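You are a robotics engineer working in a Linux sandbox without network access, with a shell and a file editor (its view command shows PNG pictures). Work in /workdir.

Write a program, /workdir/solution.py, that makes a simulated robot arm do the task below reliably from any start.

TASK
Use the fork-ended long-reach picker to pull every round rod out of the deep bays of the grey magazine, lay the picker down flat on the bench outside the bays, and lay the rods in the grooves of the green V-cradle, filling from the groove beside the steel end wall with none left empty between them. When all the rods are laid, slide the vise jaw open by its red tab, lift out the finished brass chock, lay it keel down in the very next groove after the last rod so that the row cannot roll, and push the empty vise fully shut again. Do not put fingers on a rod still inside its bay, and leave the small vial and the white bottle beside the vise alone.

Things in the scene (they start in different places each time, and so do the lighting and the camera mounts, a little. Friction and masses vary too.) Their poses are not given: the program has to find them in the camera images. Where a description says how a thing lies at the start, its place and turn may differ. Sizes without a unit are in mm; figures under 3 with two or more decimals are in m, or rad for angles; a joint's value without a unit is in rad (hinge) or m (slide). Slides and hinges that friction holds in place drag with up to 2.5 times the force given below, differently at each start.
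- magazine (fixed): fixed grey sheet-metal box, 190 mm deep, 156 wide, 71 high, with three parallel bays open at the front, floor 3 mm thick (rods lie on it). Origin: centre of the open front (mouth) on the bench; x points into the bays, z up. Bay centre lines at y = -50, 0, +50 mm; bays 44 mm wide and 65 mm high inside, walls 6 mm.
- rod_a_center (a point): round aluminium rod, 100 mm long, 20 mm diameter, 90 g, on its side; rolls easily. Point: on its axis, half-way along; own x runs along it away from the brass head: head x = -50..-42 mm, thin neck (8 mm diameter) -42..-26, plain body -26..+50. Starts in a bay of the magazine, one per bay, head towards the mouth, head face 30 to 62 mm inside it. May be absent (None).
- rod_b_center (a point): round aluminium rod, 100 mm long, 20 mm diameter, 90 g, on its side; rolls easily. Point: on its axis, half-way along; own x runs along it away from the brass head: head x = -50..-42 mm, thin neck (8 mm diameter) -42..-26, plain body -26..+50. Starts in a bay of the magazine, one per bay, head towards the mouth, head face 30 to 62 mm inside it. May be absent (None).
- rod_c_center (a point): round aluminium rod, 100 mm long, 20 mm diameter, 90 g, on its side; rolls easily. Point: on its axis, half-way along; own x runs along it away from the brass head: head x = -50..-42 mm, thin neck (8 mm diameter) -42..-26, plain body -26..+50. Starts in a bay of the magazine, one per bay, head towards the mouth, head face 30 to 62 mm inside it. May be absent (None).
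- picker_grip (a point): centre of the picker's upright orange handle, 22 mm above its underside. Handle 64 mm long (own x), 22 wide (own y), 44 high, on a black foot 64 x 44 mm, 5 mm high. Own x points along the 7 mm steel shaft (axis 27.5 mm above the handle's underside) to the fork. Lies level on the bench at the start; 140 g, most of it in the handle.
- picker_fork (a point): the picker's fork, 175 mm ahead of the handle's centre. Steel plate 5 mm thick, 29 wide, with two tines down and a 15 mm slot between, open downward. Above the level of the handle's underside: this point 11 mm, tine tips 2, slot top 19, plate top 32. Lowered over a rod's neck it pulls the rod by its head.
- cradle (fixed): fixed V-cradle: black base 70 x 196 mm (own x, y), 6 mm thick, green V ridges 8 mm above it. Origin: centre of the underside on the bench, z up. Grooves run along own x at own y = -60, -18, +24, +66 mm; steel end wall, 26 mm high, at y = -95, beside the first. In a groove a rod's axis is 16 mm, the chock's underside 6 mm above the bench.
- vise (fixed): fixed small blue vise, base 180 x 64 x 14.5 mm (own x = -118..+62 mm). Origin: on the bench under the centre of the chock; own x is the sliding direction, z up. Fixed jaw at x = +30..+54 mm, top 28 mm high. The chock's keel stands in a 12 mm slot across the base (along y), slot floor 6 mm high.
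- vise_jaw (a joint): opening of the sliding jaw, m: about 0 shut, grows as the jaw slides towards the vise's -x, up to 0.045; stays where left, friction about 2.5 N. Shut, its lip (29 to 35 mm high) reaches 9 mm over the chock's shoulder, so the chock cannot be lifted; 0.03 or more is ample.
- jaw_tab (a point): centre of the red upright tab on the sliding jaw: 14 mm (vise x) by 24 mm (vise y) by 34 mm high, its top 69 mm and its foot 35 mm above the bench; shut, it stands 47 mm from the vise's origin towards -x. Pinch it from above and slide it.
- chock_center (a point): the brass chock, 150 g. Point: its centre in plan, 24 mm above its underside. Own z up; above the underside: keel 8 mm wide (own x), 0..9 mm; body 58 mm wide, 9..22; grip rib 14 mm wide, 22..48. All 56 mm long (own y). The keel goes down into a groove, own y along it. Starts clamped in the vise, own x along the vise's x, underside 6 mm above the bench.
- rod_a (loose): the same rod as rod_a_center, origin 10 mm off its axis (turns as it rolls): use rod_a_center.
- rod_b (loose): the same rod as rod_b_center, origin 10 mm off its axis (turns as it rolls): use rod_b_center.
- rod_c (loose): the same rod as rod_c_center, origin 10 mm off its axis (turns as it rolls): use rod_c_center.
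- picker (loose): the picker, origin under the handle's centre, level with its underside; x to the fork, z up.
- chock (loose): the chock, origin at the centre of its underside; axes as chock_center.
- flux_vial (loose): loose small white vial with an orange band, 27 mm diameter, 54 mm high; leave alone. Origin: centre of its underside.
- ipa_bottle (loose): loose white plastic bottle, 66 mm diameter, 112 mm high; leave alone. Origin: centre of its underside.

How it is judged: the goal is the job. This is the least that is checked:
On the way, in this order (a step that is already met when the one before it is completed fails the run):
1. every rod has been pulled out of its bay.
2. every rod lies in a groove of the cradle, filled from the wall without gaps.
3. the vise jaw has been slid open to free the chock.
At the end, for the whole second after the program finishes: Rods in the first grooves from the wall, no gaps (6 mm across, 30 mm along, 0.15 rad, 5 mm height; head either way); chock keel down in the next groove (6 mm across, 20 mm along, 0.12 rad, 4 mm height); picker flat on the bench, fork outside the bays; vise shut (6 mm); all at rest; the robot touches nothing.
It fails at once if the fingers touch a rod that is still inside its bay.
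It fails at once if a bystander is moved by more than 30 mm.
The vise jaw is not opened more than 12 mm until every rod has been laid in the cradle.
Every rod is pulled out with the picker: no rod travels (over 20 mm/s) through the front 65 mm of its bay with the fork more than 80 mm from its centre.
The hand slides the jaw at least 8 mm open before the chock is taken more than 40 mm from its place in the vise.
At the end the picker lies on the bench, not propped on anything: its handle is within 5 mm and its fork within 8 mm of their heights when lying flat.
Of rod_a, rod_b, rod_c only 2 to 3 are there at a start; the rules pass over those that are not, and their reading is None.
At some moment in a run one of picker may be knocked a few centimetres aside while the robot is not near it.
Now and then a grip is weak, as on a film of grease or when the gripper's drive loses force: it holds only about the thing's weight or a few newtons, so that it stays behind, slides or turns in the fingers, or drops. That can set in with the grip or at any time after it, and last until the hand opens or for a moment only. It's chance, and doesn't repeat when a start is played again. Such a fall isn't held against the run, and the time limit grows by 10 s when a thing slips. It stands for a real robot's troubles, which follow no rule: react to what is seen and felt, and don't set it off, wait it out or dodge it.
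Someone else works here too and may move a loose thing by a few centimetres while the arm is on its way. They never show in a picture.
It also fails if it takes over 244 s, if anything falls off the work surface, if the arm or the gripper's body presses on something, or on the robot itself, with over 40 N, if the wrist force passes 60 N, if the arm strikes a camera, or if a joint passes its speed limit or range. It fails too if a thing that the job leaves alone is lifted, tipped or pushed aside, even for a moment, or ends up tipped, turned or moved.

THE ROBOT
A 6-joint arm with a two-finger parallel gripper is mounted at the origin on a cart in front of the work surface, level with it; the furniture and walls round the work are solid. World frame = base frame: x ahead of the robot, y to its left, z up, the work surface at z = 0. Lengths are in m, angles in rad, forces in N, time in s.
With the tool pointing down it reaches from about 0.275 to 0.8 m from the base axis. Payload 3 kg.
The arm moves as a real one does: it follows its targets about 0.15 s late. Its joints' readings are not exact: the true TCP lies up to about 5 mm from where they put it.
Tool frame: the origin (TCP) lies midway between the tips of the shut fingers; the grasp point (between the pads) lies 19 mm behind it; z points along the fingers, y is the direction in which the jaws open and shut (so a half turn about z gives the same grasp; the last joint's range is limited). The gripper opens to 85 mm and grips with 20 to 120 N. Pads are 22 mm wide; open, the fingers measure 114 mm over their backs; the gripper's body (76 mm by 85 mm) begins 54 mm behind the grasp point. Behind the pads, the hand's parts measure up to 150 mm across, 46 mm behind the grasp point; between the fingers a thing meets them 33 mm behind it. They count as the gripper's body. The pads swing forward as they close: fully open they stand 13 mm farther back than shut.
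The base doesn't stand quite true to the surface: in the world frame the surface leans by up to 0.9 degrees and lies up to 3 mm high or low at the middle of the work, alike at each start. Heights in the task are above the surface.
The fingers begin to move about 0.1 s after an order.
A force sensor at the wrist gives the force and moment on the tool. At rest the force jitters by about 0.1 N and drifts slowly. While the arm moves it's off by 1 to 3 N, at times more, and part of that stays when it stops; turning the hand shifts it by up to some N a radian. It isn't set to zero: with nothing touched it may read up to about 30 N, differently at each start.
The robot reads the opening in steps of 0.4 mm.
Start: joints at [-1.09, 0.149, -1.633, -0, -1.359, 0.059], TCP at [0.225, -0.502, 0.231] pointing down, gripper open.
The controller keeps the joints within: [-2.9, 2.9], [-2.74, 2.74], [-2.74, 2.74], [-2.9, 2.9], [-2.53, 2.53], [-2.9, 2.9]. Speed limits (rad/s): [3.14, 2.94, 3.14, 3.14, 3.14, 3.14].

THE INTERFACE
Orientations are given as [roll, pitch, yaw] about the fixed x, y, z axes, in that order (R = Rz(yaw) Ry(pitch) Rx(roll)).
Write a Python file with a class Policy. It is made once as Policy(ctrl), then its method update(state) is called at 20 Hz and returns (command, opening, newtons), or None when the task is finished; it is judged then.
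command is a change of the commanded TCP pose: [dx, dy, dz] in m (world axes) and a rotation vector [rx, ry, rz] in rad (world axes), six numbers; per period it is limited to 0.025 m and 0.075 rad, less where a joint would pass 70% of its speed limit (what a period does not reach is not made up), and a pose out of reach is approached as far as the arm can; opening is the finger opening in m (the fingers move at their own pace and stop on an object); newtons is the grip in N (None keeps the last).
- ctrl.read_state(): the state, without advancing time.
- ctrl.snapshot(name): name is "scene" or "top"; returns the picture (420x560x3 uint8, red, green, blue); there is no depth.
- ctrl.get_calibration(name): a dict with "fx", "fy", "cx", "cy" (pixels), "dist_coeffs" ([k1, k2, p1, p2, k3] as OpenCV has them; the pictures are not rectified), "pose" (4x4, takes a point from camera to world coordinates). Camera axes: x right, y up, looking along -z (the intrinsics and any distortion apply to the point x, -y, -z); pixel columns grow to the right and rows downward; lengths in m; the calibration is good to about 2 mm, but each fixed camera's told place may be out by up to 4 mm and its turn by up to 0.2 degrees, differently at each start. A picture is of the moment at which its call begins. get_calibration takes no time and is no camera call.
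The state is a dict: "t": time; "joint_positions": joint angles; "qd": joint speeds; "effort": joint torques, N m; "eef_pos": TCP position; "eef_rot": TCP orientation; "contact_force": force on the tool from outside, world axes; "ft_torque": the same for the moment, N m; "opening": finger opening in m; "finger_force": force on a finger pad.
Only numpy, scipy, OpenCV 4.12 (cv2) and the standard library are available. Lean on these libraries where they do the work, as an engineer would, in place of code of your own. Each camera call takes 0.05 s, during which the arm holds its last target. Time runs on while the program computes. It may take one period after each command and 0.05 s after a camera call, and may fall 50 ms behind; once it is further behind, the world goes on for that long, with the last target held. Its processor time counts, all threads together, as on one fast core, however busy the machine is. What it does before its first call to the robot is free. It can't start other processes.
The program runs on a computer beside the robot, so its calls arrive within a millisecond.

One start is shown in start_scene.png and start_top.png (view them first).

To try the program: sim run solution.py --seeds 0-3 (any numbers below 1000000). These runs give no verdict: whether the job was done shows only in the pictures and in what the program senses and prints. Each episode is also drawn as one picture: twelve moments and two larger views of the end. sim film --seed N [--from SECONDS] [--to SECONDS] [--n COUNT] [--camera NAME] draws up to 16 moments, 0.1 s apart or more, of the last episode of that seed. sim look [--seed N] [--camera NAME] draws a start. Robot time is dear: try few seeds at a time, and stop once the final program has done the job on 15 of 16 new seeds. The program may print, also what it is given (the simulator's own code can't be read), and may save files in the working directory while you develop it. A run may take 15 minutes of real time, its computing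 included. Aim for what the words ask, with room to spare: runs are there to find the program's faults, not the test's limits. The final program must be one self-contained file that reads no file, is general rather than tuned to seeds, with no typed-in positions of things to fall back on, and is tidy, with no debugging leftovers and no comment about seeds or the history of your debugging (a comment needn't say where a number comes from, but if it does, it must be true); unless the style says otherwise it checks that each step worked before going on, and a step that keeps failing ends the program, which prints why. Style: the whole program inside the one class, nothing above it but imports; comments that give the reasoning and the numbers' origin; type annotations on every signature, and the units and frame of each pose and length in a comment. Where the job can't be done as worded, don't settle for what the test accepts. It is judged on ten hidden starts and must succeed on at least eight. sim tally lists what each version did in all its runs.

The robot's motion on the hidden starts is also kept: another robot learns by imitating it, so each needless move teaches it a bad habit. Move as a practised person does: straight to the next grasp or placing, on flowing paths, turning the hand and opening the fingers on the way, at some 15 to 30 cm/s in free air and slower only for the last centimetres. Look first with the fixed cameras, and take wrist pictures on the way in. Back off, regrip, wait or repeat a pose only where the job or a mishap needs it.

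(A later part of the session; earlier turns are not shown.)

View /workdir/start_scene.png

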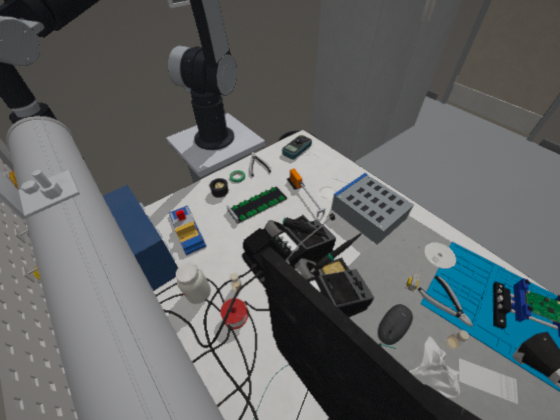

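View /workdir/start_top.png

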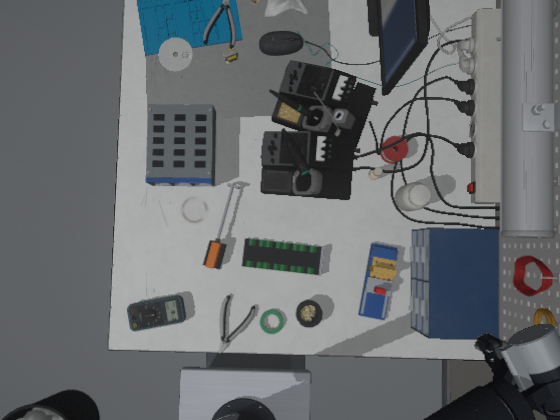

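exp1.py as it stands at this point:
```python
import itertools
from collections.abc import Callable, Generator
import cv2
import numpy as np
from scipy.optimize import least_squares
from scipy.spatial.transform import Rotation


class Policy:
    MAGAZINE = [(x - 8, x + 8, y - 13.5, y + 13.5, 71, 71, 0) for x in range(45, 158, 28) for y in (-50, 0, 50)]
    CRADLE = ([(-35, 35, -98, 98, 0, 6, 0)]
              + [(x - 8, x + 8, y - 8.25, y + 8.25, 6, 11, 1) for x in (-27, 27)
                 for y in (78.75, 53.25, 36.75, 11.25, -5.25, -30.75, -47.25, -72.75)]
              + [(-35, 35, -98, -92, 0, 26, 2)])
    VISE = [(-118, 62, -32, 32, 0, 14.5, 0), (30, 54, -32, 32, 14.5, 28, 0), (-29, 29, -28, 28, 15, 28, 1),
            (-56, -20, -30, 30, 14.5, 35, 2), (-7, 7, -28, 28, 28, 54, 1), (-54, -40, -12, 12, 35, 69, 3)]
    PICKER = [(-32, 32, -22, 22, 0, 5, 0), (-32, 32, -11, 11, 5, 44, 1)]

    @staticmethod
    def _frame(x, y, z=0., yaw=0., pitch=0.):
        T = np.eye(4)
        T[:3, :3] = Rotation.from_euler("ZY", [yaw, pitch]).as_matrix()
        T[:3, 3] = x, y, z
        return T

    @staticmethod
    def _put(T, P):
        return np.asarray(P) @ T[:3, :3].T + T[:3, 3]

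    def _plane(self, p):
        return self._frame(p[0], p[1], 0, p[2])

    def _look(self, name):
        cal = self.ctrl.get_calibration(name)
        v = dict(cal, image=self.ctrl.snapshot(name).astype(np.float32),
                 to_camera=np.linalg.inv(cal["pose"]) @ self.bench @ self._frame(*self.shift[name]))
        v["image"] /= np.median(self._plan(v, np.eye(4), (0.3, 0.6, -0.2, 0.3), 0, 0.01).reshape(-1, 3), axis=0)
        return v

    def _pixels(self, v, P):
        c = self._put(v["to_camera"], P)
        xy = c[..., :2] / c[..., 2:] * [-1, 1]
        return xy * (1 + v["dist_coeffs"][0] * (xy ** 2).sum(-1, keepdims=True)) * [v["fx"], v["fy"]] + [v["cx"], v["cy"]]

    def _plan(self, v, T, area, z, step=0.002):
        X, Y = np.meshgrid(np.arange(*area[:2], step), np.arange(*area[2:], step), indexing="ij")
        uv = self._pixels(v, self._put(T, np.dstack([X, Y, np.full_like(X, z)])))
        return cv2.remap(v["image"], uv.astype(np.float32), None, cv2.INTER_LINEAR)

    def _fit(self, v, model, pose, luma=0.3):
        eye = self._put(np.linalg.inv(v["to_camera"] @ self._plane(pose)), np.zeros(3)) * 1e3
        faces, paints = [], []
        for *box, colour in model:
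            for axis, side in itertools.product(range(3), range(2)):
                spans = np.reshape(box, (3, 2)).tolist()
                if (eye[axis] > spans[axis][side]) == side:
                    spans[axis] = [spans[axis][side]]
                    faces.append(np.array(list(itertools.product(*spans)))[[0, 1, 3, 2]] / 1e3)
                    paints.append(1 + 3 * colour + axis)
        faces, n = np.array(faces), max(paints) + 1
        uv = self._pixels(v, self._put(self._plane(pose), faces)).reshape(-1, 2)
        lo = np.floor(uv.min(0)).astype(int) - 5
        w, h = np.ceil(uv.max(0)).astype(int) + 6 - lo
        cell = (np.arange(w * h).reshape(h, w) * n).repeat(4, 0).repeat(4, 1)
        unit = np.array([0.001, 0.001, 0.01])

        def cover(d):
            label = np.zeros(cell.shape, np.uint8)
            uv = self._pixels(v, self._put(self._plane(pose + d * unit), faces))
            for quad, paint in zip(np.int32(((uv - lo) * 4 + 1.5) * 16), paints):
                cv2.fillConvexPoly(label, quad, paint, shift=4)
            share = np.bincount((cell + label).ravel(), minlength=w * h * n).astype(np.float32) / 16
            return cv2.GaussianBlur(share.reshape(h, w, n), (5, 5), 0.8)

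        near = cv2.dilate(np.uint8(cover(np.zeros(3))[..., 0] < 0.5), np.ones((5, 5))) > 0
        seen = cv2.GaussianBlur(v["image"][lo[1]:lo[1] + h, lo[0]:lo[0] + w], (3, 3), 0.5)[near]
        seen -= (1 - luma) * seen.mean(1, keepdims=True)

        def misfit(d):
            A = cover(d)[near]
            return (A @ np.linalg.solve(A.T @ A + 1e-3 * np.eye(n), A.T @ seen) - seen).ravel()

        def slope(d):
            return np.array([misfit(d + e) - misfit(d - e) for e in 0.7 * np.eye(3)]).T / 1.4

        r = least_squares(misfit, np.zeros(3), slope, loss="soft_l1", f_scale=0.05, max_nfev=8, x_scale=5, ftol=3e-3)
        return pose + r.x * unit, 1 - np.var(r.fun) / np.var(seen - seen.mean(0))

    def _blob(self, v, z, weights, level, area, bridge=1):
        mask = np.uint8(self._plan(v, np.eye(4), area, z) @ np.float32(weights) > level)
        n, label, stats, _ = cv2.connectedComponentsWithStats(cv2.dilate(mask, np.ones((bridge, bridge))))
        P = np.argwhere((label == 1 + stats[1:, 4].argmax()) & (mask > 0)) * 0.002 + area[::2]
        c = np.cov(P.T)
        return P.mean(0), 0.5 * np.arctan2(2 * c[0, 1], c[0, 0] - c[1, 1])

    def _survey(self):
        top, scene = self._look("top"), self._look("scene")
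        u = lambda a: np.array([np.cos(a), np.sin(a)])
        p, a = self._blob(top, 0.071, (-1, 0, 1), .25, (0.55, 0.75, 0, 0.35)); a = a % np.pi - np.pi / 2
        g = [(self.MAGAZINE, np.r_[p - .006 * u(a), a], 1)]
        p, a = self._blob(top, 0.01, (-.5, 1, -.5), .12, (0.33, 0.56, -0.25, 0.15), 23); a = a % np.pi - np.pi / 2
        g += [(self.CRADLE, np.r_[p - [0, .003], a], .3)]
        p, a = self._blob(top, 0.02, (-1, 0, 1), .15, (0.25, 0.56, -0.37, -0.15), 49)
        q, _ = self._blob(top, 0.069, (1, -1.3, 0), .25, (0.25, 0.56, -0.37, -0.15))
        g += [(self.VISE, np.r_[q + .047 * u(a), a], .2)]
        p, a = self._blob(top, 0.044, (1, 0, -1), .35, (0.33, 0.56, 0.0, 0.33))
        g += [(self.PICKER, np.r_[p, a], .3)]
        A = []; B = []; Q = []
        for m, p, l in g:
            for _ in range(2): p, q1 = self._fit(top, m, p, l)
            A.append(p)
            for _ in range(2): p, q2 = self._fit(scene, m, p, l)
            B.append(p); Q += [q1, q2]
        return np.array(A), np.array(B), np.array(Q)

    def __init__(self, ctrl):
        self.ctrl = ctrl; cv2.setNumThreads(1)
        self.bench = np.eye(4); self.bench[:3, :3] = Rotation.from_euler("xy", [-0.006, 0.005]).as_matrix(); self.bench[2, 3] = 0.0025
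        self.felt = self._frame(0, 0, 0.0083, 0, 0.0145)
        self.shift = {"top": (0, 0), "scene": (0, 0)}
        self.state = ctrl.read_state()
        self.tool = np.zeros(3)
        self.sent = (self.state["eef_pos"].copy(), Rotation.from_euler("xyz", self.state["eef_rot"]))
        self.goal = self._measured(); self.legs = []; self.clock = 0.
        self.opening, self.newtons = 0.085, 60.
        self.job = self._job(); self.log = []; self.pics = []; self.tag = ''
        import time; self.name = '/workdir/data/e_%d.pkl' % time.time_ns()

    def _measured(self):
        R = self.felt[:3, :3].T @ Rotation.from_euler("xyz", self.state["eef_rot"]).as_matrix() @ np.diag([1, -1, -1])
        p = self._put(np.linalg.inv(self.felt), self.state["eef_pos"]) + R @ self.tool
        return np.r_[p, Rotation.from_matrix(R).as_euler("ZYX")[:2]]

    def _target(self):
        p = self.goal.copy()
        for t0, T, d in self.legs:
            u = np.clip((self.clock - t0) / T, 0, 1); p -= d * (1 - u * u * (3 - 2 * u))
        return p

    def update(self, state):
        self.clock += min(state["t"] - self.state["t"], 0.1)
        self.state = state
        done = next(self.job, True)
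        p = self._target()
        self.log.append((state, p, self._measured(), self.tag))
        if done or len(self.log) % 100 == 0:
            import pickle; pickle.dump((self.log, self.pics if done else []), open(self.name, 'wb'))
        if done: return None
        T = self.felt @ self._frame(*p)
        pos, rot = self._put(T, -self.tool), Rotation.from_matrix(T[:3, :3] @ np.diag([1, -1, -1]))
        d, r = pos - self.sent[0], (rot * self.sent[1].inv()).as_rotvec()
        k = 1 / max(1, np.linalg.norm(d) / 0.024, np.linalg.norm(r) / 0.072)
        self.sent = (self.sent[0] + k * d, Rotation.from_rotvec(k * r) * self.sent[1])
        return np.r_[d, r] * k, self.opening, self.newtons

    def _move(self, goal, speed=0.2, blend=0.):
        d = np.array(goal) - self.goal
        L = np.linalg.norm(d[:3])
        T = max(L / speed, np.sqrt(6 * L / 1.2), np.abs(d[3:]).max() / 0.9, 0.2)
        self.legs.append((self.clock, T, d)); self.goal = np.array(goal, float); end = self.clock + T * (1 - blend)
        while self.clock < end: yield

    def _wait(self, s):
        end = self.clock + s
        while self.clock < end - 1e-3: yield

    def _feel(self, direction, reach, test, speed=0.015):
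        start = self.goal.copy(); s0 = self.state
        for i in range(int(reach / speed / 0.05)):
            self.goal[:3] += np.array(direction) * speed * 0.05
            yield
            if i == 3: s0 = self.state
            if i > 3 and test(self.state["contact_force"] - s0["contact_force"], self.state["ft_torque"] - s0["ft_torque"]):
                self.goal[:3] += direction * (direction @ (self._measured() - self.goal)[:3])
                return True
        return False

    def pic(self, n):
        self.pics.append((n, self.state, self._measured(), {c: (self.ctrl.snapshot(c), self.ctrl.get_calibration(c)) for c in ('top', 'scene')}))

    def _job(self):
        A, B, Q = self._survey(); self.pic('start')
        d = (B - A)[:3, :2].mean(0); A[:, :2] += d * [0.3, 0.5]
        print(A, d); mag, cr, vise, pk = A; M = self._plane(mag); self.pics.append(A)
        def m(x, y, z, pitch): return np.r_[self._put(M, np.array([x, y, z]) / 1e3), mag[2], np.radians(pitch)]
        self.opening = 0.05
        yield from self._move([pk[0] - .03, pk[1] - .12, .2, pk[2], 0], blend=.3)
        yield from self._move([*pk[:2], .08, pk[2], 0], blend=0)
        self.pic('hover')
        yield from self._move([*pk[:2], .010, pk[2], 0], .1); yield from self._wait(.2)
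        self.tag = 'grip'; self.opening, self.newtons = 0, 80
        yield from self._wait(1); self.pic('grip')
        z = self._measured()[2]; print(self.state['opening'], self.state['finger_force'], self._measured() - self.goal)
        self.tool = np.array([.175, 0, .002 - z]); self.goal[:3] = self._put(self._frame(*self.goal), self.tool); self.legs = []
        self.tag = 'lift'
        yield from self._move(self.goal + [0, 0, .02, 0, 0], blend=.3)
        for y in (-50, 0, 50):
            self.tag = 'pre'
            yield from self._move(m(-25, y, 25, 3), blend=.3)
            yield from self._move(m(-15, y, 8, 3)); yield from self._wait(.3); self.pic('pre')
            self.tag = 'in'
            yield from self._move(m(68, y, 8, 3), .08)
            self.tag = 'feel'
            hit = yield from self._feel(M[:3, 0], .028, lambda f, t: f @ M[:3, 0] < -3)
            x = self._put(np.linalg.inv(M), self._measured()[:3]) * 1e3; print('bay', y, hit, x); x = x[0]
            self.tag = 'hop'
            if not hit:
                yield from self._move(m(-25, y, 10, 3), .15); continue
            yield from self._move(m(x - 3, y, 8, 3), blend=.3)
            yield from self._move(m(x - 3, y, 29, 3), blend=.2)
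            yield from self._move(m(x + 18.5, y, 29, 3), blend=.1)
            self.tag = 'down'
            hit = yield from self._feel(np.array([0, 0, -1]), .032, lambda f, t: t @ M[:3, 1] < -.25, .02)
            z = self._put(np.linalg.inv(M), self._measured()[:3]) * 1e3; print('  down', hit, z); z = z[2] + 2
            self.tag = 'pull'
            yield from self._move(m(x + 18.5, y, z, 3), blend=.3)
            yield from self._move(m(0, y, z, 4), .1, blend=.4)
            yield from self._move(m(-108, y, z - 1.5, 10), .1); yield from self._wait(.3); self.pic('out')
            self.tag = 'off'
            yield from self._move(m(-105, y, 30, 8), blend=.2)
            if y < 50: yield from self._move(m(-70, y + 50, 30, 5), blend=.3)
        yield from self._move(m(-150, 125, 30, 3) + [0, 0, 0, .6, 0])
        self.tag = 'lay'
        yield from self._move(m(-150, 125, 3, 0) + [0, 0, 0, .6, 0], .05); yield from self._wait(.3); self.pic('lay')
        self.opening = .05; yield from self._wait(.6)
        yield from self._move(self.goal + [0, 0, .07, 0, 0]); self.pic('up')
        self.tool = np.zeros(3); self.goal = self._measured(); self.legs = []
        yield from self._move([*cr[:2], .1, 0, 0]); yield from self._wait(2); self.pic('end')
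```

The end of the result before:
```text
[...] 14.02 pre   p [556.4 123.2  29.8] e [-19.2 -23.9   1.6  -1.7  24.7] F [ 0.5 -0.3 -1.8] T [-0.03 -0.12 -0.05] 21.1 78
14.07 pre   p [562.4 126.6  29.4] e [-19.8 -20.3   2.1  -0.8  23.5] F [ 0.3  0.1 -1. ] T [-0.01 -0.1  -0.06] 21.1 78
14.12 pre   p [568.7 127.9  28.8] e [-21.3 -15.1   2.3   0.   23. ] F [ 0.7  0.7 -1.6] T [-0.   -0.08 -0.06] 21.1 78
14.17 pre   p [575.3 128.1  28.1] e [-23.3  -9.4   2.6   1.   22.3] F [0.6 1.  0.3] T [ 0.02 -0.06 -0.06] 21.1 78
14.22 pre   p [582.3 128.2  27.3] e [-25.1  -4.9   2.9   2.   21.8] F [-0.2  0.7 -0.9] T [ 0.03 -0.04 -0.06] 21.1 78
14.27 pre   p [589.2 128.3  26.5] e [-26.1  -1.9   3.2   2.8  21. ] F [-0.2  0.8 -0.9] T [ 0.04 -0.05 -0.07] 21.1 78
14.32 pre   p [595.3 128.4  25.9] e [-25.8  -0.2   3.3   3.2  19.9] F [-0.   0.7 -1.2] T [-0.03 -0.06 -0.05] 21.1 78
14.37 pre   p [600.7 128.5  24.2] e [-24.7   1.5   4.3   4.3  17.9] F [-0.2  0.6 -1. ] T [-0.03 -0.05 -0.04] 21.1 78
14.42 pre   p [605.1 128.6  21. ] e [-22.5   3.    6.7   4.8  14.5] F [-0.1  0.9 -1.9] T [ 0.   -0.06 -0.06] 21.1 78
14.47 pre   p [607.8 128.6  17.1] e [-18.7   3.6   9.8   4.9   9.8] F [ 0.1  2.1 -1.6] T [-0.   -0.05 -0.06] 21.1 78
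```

```bash
cd /workdir; python3 - <<'E'
s=open('exp1.py').read()
s=s.replace("for c in ('top', 'scene')}))","for c in ('top', 'scene')}))\n        import pickle; pickle.dump((self.log, self.pics), open(self.name, 'wb'))")
s=s.replace("if done or len(self.log) % 100 == 0:","if done:")
s=s.replace("""        self.pic('hover')
""","""        self.pic('hover')
        self.shift['scene'] = d * [.7, .5]
        v = self._look('scene'); p, a = self._blob(v, 0.03, (1, 0, -1), .3, (0.3, 0.56, 0.0, 0.33)); q = np.r_[p, pk[2]]
        for _ in range(3): q, sc = self._fit(v, self.PICKER, q)
        print('relook', q - pk, sc)
        if np.linalg.norm((q - pk)[:2]) > .008:
            pk = q; yield from self._move([*pk[:2], .07, pk[2], 0])
""")
s=s.replace("for y in (-50, 0, 50):","for y in (50, 0, -50):").replace("if y < 50: yield from self._move(m(-70, y + 50","if y > -50: yield from self._move(m(-70, y - 50")
s=s.replace("z = z[2] + 2","z = z[2] + (1 if z[2] > 10 else 3.5)")
s=s.replace("""            yield from self._move(m(0, y, z, 4), .1, blend=.4)
            yield from self._move(m(-108, y, z - 1.5, 10), .1)""","""            yield from self._move(m(-15, y, z, 3), .1, blend=.4)
            yield from self._move(m(-50, y, z - 3, 5), .1, blend=.5)
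            yield from self._move(m(-112, y, z - 3, 10), .1)""").replace("m(-105, y, 30, 8)","m(-109, y, 30, 8)")
s=s.replace("""        yield from self._move(m(-150, 125, 30, 3) + [0, 0, 0, .6, 0])""","""        yield from self._move(m(-135, -50, 40, 8), blend=.3)
        yield from self._move([.43, .30, .03, 1.35, 0])""").replace("m(-150, 125, 3, 0) + [0, 0, 0, .6, 0]","[.43, .30, .003, 1.35, 0]")
s=s.replace("self.pic('lay')","self.pic('lay'); print('laid', self._put(self._frame(*self._measured()), [-.175,0,0]), self._measured())")
s=s.replace("self.pic('end')","""self.pic('end')
        yield from self._move([*vise[:2], .1, 1.5, 0]); self.pic('vise')
        self.shift['top'] = -d * [.3, .5]
        q = np.array([.392,.13,1.35]); v = self._look('top')
        for _ in range(4): q, sc = self._fit(v, self.PICKER, q)
        print('seen', q, sc)""")
s=s.replace("self.bench @ self._frame(*self.shift[name])","self.bench @ self._frame(*self.shift[name])")
open('exp2.py','w').write(s)
E
rm -f data/e_*; time sim run exp2.py --seeds 1-6; ls data/e_*
```

```text
seed 1: ran (37.06 s, 0.16 s of it while the program computed)
  peaks (forces smoothed over 0.04 s; joint_speed as a share of its limit): {'wrist_N': 21.09, 'joint_speed': 0.52}; upsets: ['picker knocked at 34.6 s']
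  printed:
    [[ 0.6281005   0.12901322  0.01814267]
     [ 0.42929764 -0.04366996  0.01000982]
     [ 0.47798345 -0.2378191   0.12313883]
     [ 0.4133065   0.11679388 -0.04488454]] [ 0.00563553 -0.00681678]
    relook [0.00255585 0.00016183 0.0046176 ] 0.8874721340146183
    0.021094 80.5761194229126 [ 5.33364534e-04  6.04788805e-05  8.16742080e-04  5.66049205e-04
     -1.79153078e-03]
    bay 50 False [93.77095595 49.77291472  8.73040764]
    bay 0 True [84.35328816 -0.27614026  8.47650537]
      down True [105.51427368   0.22845275  15.21137595]
    bay -50 True [ 84.32438175 -50.22434283   8.4472002 ]
      down True [103.37537947 -50.26564928   1.96252312]
    laid [0.39294859 0.12938072 0.00435768] [ 0.43127592  0.30013179  0.00465053  1.34999284 -0.00167342]
    seen [0.39229599 0.13084191 1.35683104] 0.11622918288139639
seed 2: stopped at 7.45 s: the force at the wrist passed 60 N (7.45 s, 0.12 s of it while the program computed)
  peaks (forces smoothed over 0.04 s; joint_speed as a share of its limit): {'wrist_N': 61.96, 'joint_speed': 0.5}; upsets: ['picker was moved 19 mm at 2.7 s']
  printed:
    [[ 0.62211046  0.11776447 -0.13506444]
     [ 0.46557486 -0.06058592 -0.00575061]
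     [ 0.45218676 -0.22944378  0.05213392]
     [ 0.42861113  0.11416543  0.40040761]] [-0.00331401 -0.00068218]
    relook [ 0.01920691 -0.00744097 -0.00785109] 0.9440871467821587
    0.021094 80.46609878540039 [ 4.27606587e-04 -8.45868098e-05  5.78151473e-04  1.79408297e-04
     -1.45073012e-03]
seed 3: ran (42.56 s, 0.26 s of it while the program computed)
  peaks (forces smoothed over 0.04 s; joint_speed as a share of its limit): {'wrist_N': 20.59, 'joint_speed': 0.51}; upsets: ['picker was moved 25 mm at 2.2 s', 'picker knocked at 36.9 s']
  printed:
    [[ 0.65132255  0.10794584 -0.04562988]
     [ 0.44894846 -0.10671799 -0.00306453]
     [ 0.45532658 -0.27679622 -0.03829523]
     [ 0.43614043  0.06907624 -0.08484968]] [0.00191669 0.00081173]
    relook [-0.00991279  0.01973364 -0.04287969] 0.8462137836212995
    0.021094 80.47990679740906 [ 0.00042947 -0.00034619  0.00054455 -0.00035813 -0.00134256]
    bay 50 True [88.55772399 49.67693443  8.27922074]
      down True [107.57674104  49.5979281    1.88980967]
    bay 0 True [88.14929058 -0.30371473  8.48553522]
      down True [107.16078333  -0.35782399   1.89083072]
    bay -50 True [ 88.63749873 -50.5748353    8.31948442]
      down True [107.59996228 -50.26211814   1.86301588]
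    laid [0.3926735  0.12927385 0.00414921] [ 0.43100575  0.3000239   0.00439633  1.34996417 -0.00141216]
    seen [0.40224874 0.13492106 1.3964328 ] 0.12833840398629326
seed 4: ran (42.15 s, 0.2 s of it while the program computed)
  peaks (forces smoothed over 0.04 s; joint_speed as a share of its limit): {'wrist_N': 20.46, 'joint_speed': 0.52}
  printed:
    [[ 0.66004478  0.1429151  -0.14032923]
     [ 0.4746297  -0.09283922 -0.00347341]
     [ 0.4633554  -0.27680373  0.09945978]
     [ 0.40311026  0.19136815  0.25365183]] [ 0.00063411 -0.00320545]
    relook [-0.0037771   0.00181525 -0.00788709] 0.8608852340338884
    0.021094 80.91389179229736 [ 3.98524934e-04  8.90399449e-05  7.47439771e-04  4.49044323e-04
     -1.70507613e-03]
    bay 50 True [86.06220353 49.75221132  8.58686121]
      down True [105.26738101  49.69883734   2.08084001]
    bay 0 True [86.12030018 -0.2278946   8.6223695 ]
      down True [105.32196668  -0.29590202   2.08582411]
    bay -50 True [ 86.08442659 -50.23653294   8.59805632]
      down True [105.29242948 -50.30243904   2.08908068]
    laid [0.39269023 0.12930298 0.0041683 ] [ 0.43101098  0.3000556   0.00441777  1.35003153 -0.00142559]
    seen [0.38737983 0.13461636 1.35491049] 0.9628995174831003
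seed 5: ran (41.77 s, 0.17 s of it while the program computed)
  peaks (forces smoothed over 0.04 s; joint_speed as a share of its limit): {'wrist_N': 21.75, 'joint_speed': 0.55}; upsets: ['picker knocked at 36.3 s']
  printed:
    [[ 0.64359216  0.20040721 -0.10257455]
     [ 0.44980127 -0.07794849 -0.06678108]
     [ 0.46156159 -0.32724284 -0.08354156]
     [ 0.42093189  0.16840888  0.3652583 ]] [ 0.00215466 -0.00230317]
    relook [ 0.00069651  0.00285498 -0.04326002] 0.8927058679412803
    0.021094 80.65348863601685 [ 0.00043766  0.00010923  0.00074924  0.00050746 -0.00170433]
    bay 50 True [85.34770517 49.7787849   8.6138985 ]
      down True [104.51959599  49.71650325   2.03033331]
    bay 0 True [85.37550915 -0.21370365  8.62264384]
      down True [104.5500844   -0.28171891   2.02994165]
    bay -50 True [ 85.24948768 -50.27717494   8.54695845]
      down True [104.46002439 -50.31382667   2.06167506]
    laid [0.39283809 0.12935944 0.00427424] [ 0.43116063  0.30011163  0.00454449  1.350021   -0.00154425]
    seen [0.39342859 0.13008241 1.37522912] 0.273559624770667
seed 6: ran (41.57 s, 0.22 s of it while the program computed)
  peaks (forces smoothed over 0.04 s; joint_speed as a share of its limit): {'wrist_N': 21.54, 'joint_speed': 0.55}; upsets: ['picker knocked at 36.2 s']
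  printed:
    [[ 0.6257726   0.12666859 -0.08094458]
     [ 0.43599829 -0.06559826 -0.09214809]
     [ 0.4382106  -0.29644633  0.0642433 ]
     [ 0.40002898  0.13384052 -0.26437248]] [-0.00018643  0.00163644]
    relook [ 0.00142632 -0.00067882 -0.01966266] 0.8854168149317057
    0.021094 80.48776745796204 [ 6.08302280e-04 -4.75581761e-05  8.50002185e-04  1.68877212e-04
     -1.80415991e-03]
    bay 50 True [84.68816557 49.77612974  8.66423133]
      down True [103.82841982  49.69512795   1.99304618]
    bay 0 True [84.05786644 -0.38604451  8.26233419]
      down True [103.21793676  -0.34416901   2.00743833]
    bay -50 True [ 84.14069906 -50.38626092   8.30510105]
      down True [103.30342729 -50.35219913   2.01524393]
    laid [0.39297261 0.12941896 0.00437594] [ 0.43128498  0.30017338  0.00467304  1.35008045 -0.00169767]
    seen [0.39275807 0.13116229 1.34499943] 0.12164138642351208
seed 1 drawn, picture: /workdir/pics/film_32_1.png
seed 2 drawn, picture: /workdir/pics/film_32_2.png
seed 3 drawn, picture: /workdir/pics/film_32_3.png
seed 4 drawn, picture: /workdir/pics/film_32_4.png
seed 5 drawn, picture: /workdir/pics/film_32_5.png
seed 6 drawn, picture: /workdir/pics/film_32_6.png
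6 run
data/e_1799219070135997818.pkl
data/e_1799219070136070708.pkl
data/e_1799219070136692458.pkl
data/e_1799219070141633858.pkl
data/e_1799219113085027288.pkl
data/e_1799219216044232302.pkl

real	6m29.477s
user	0m0.087s
sys	0m0.035s
```

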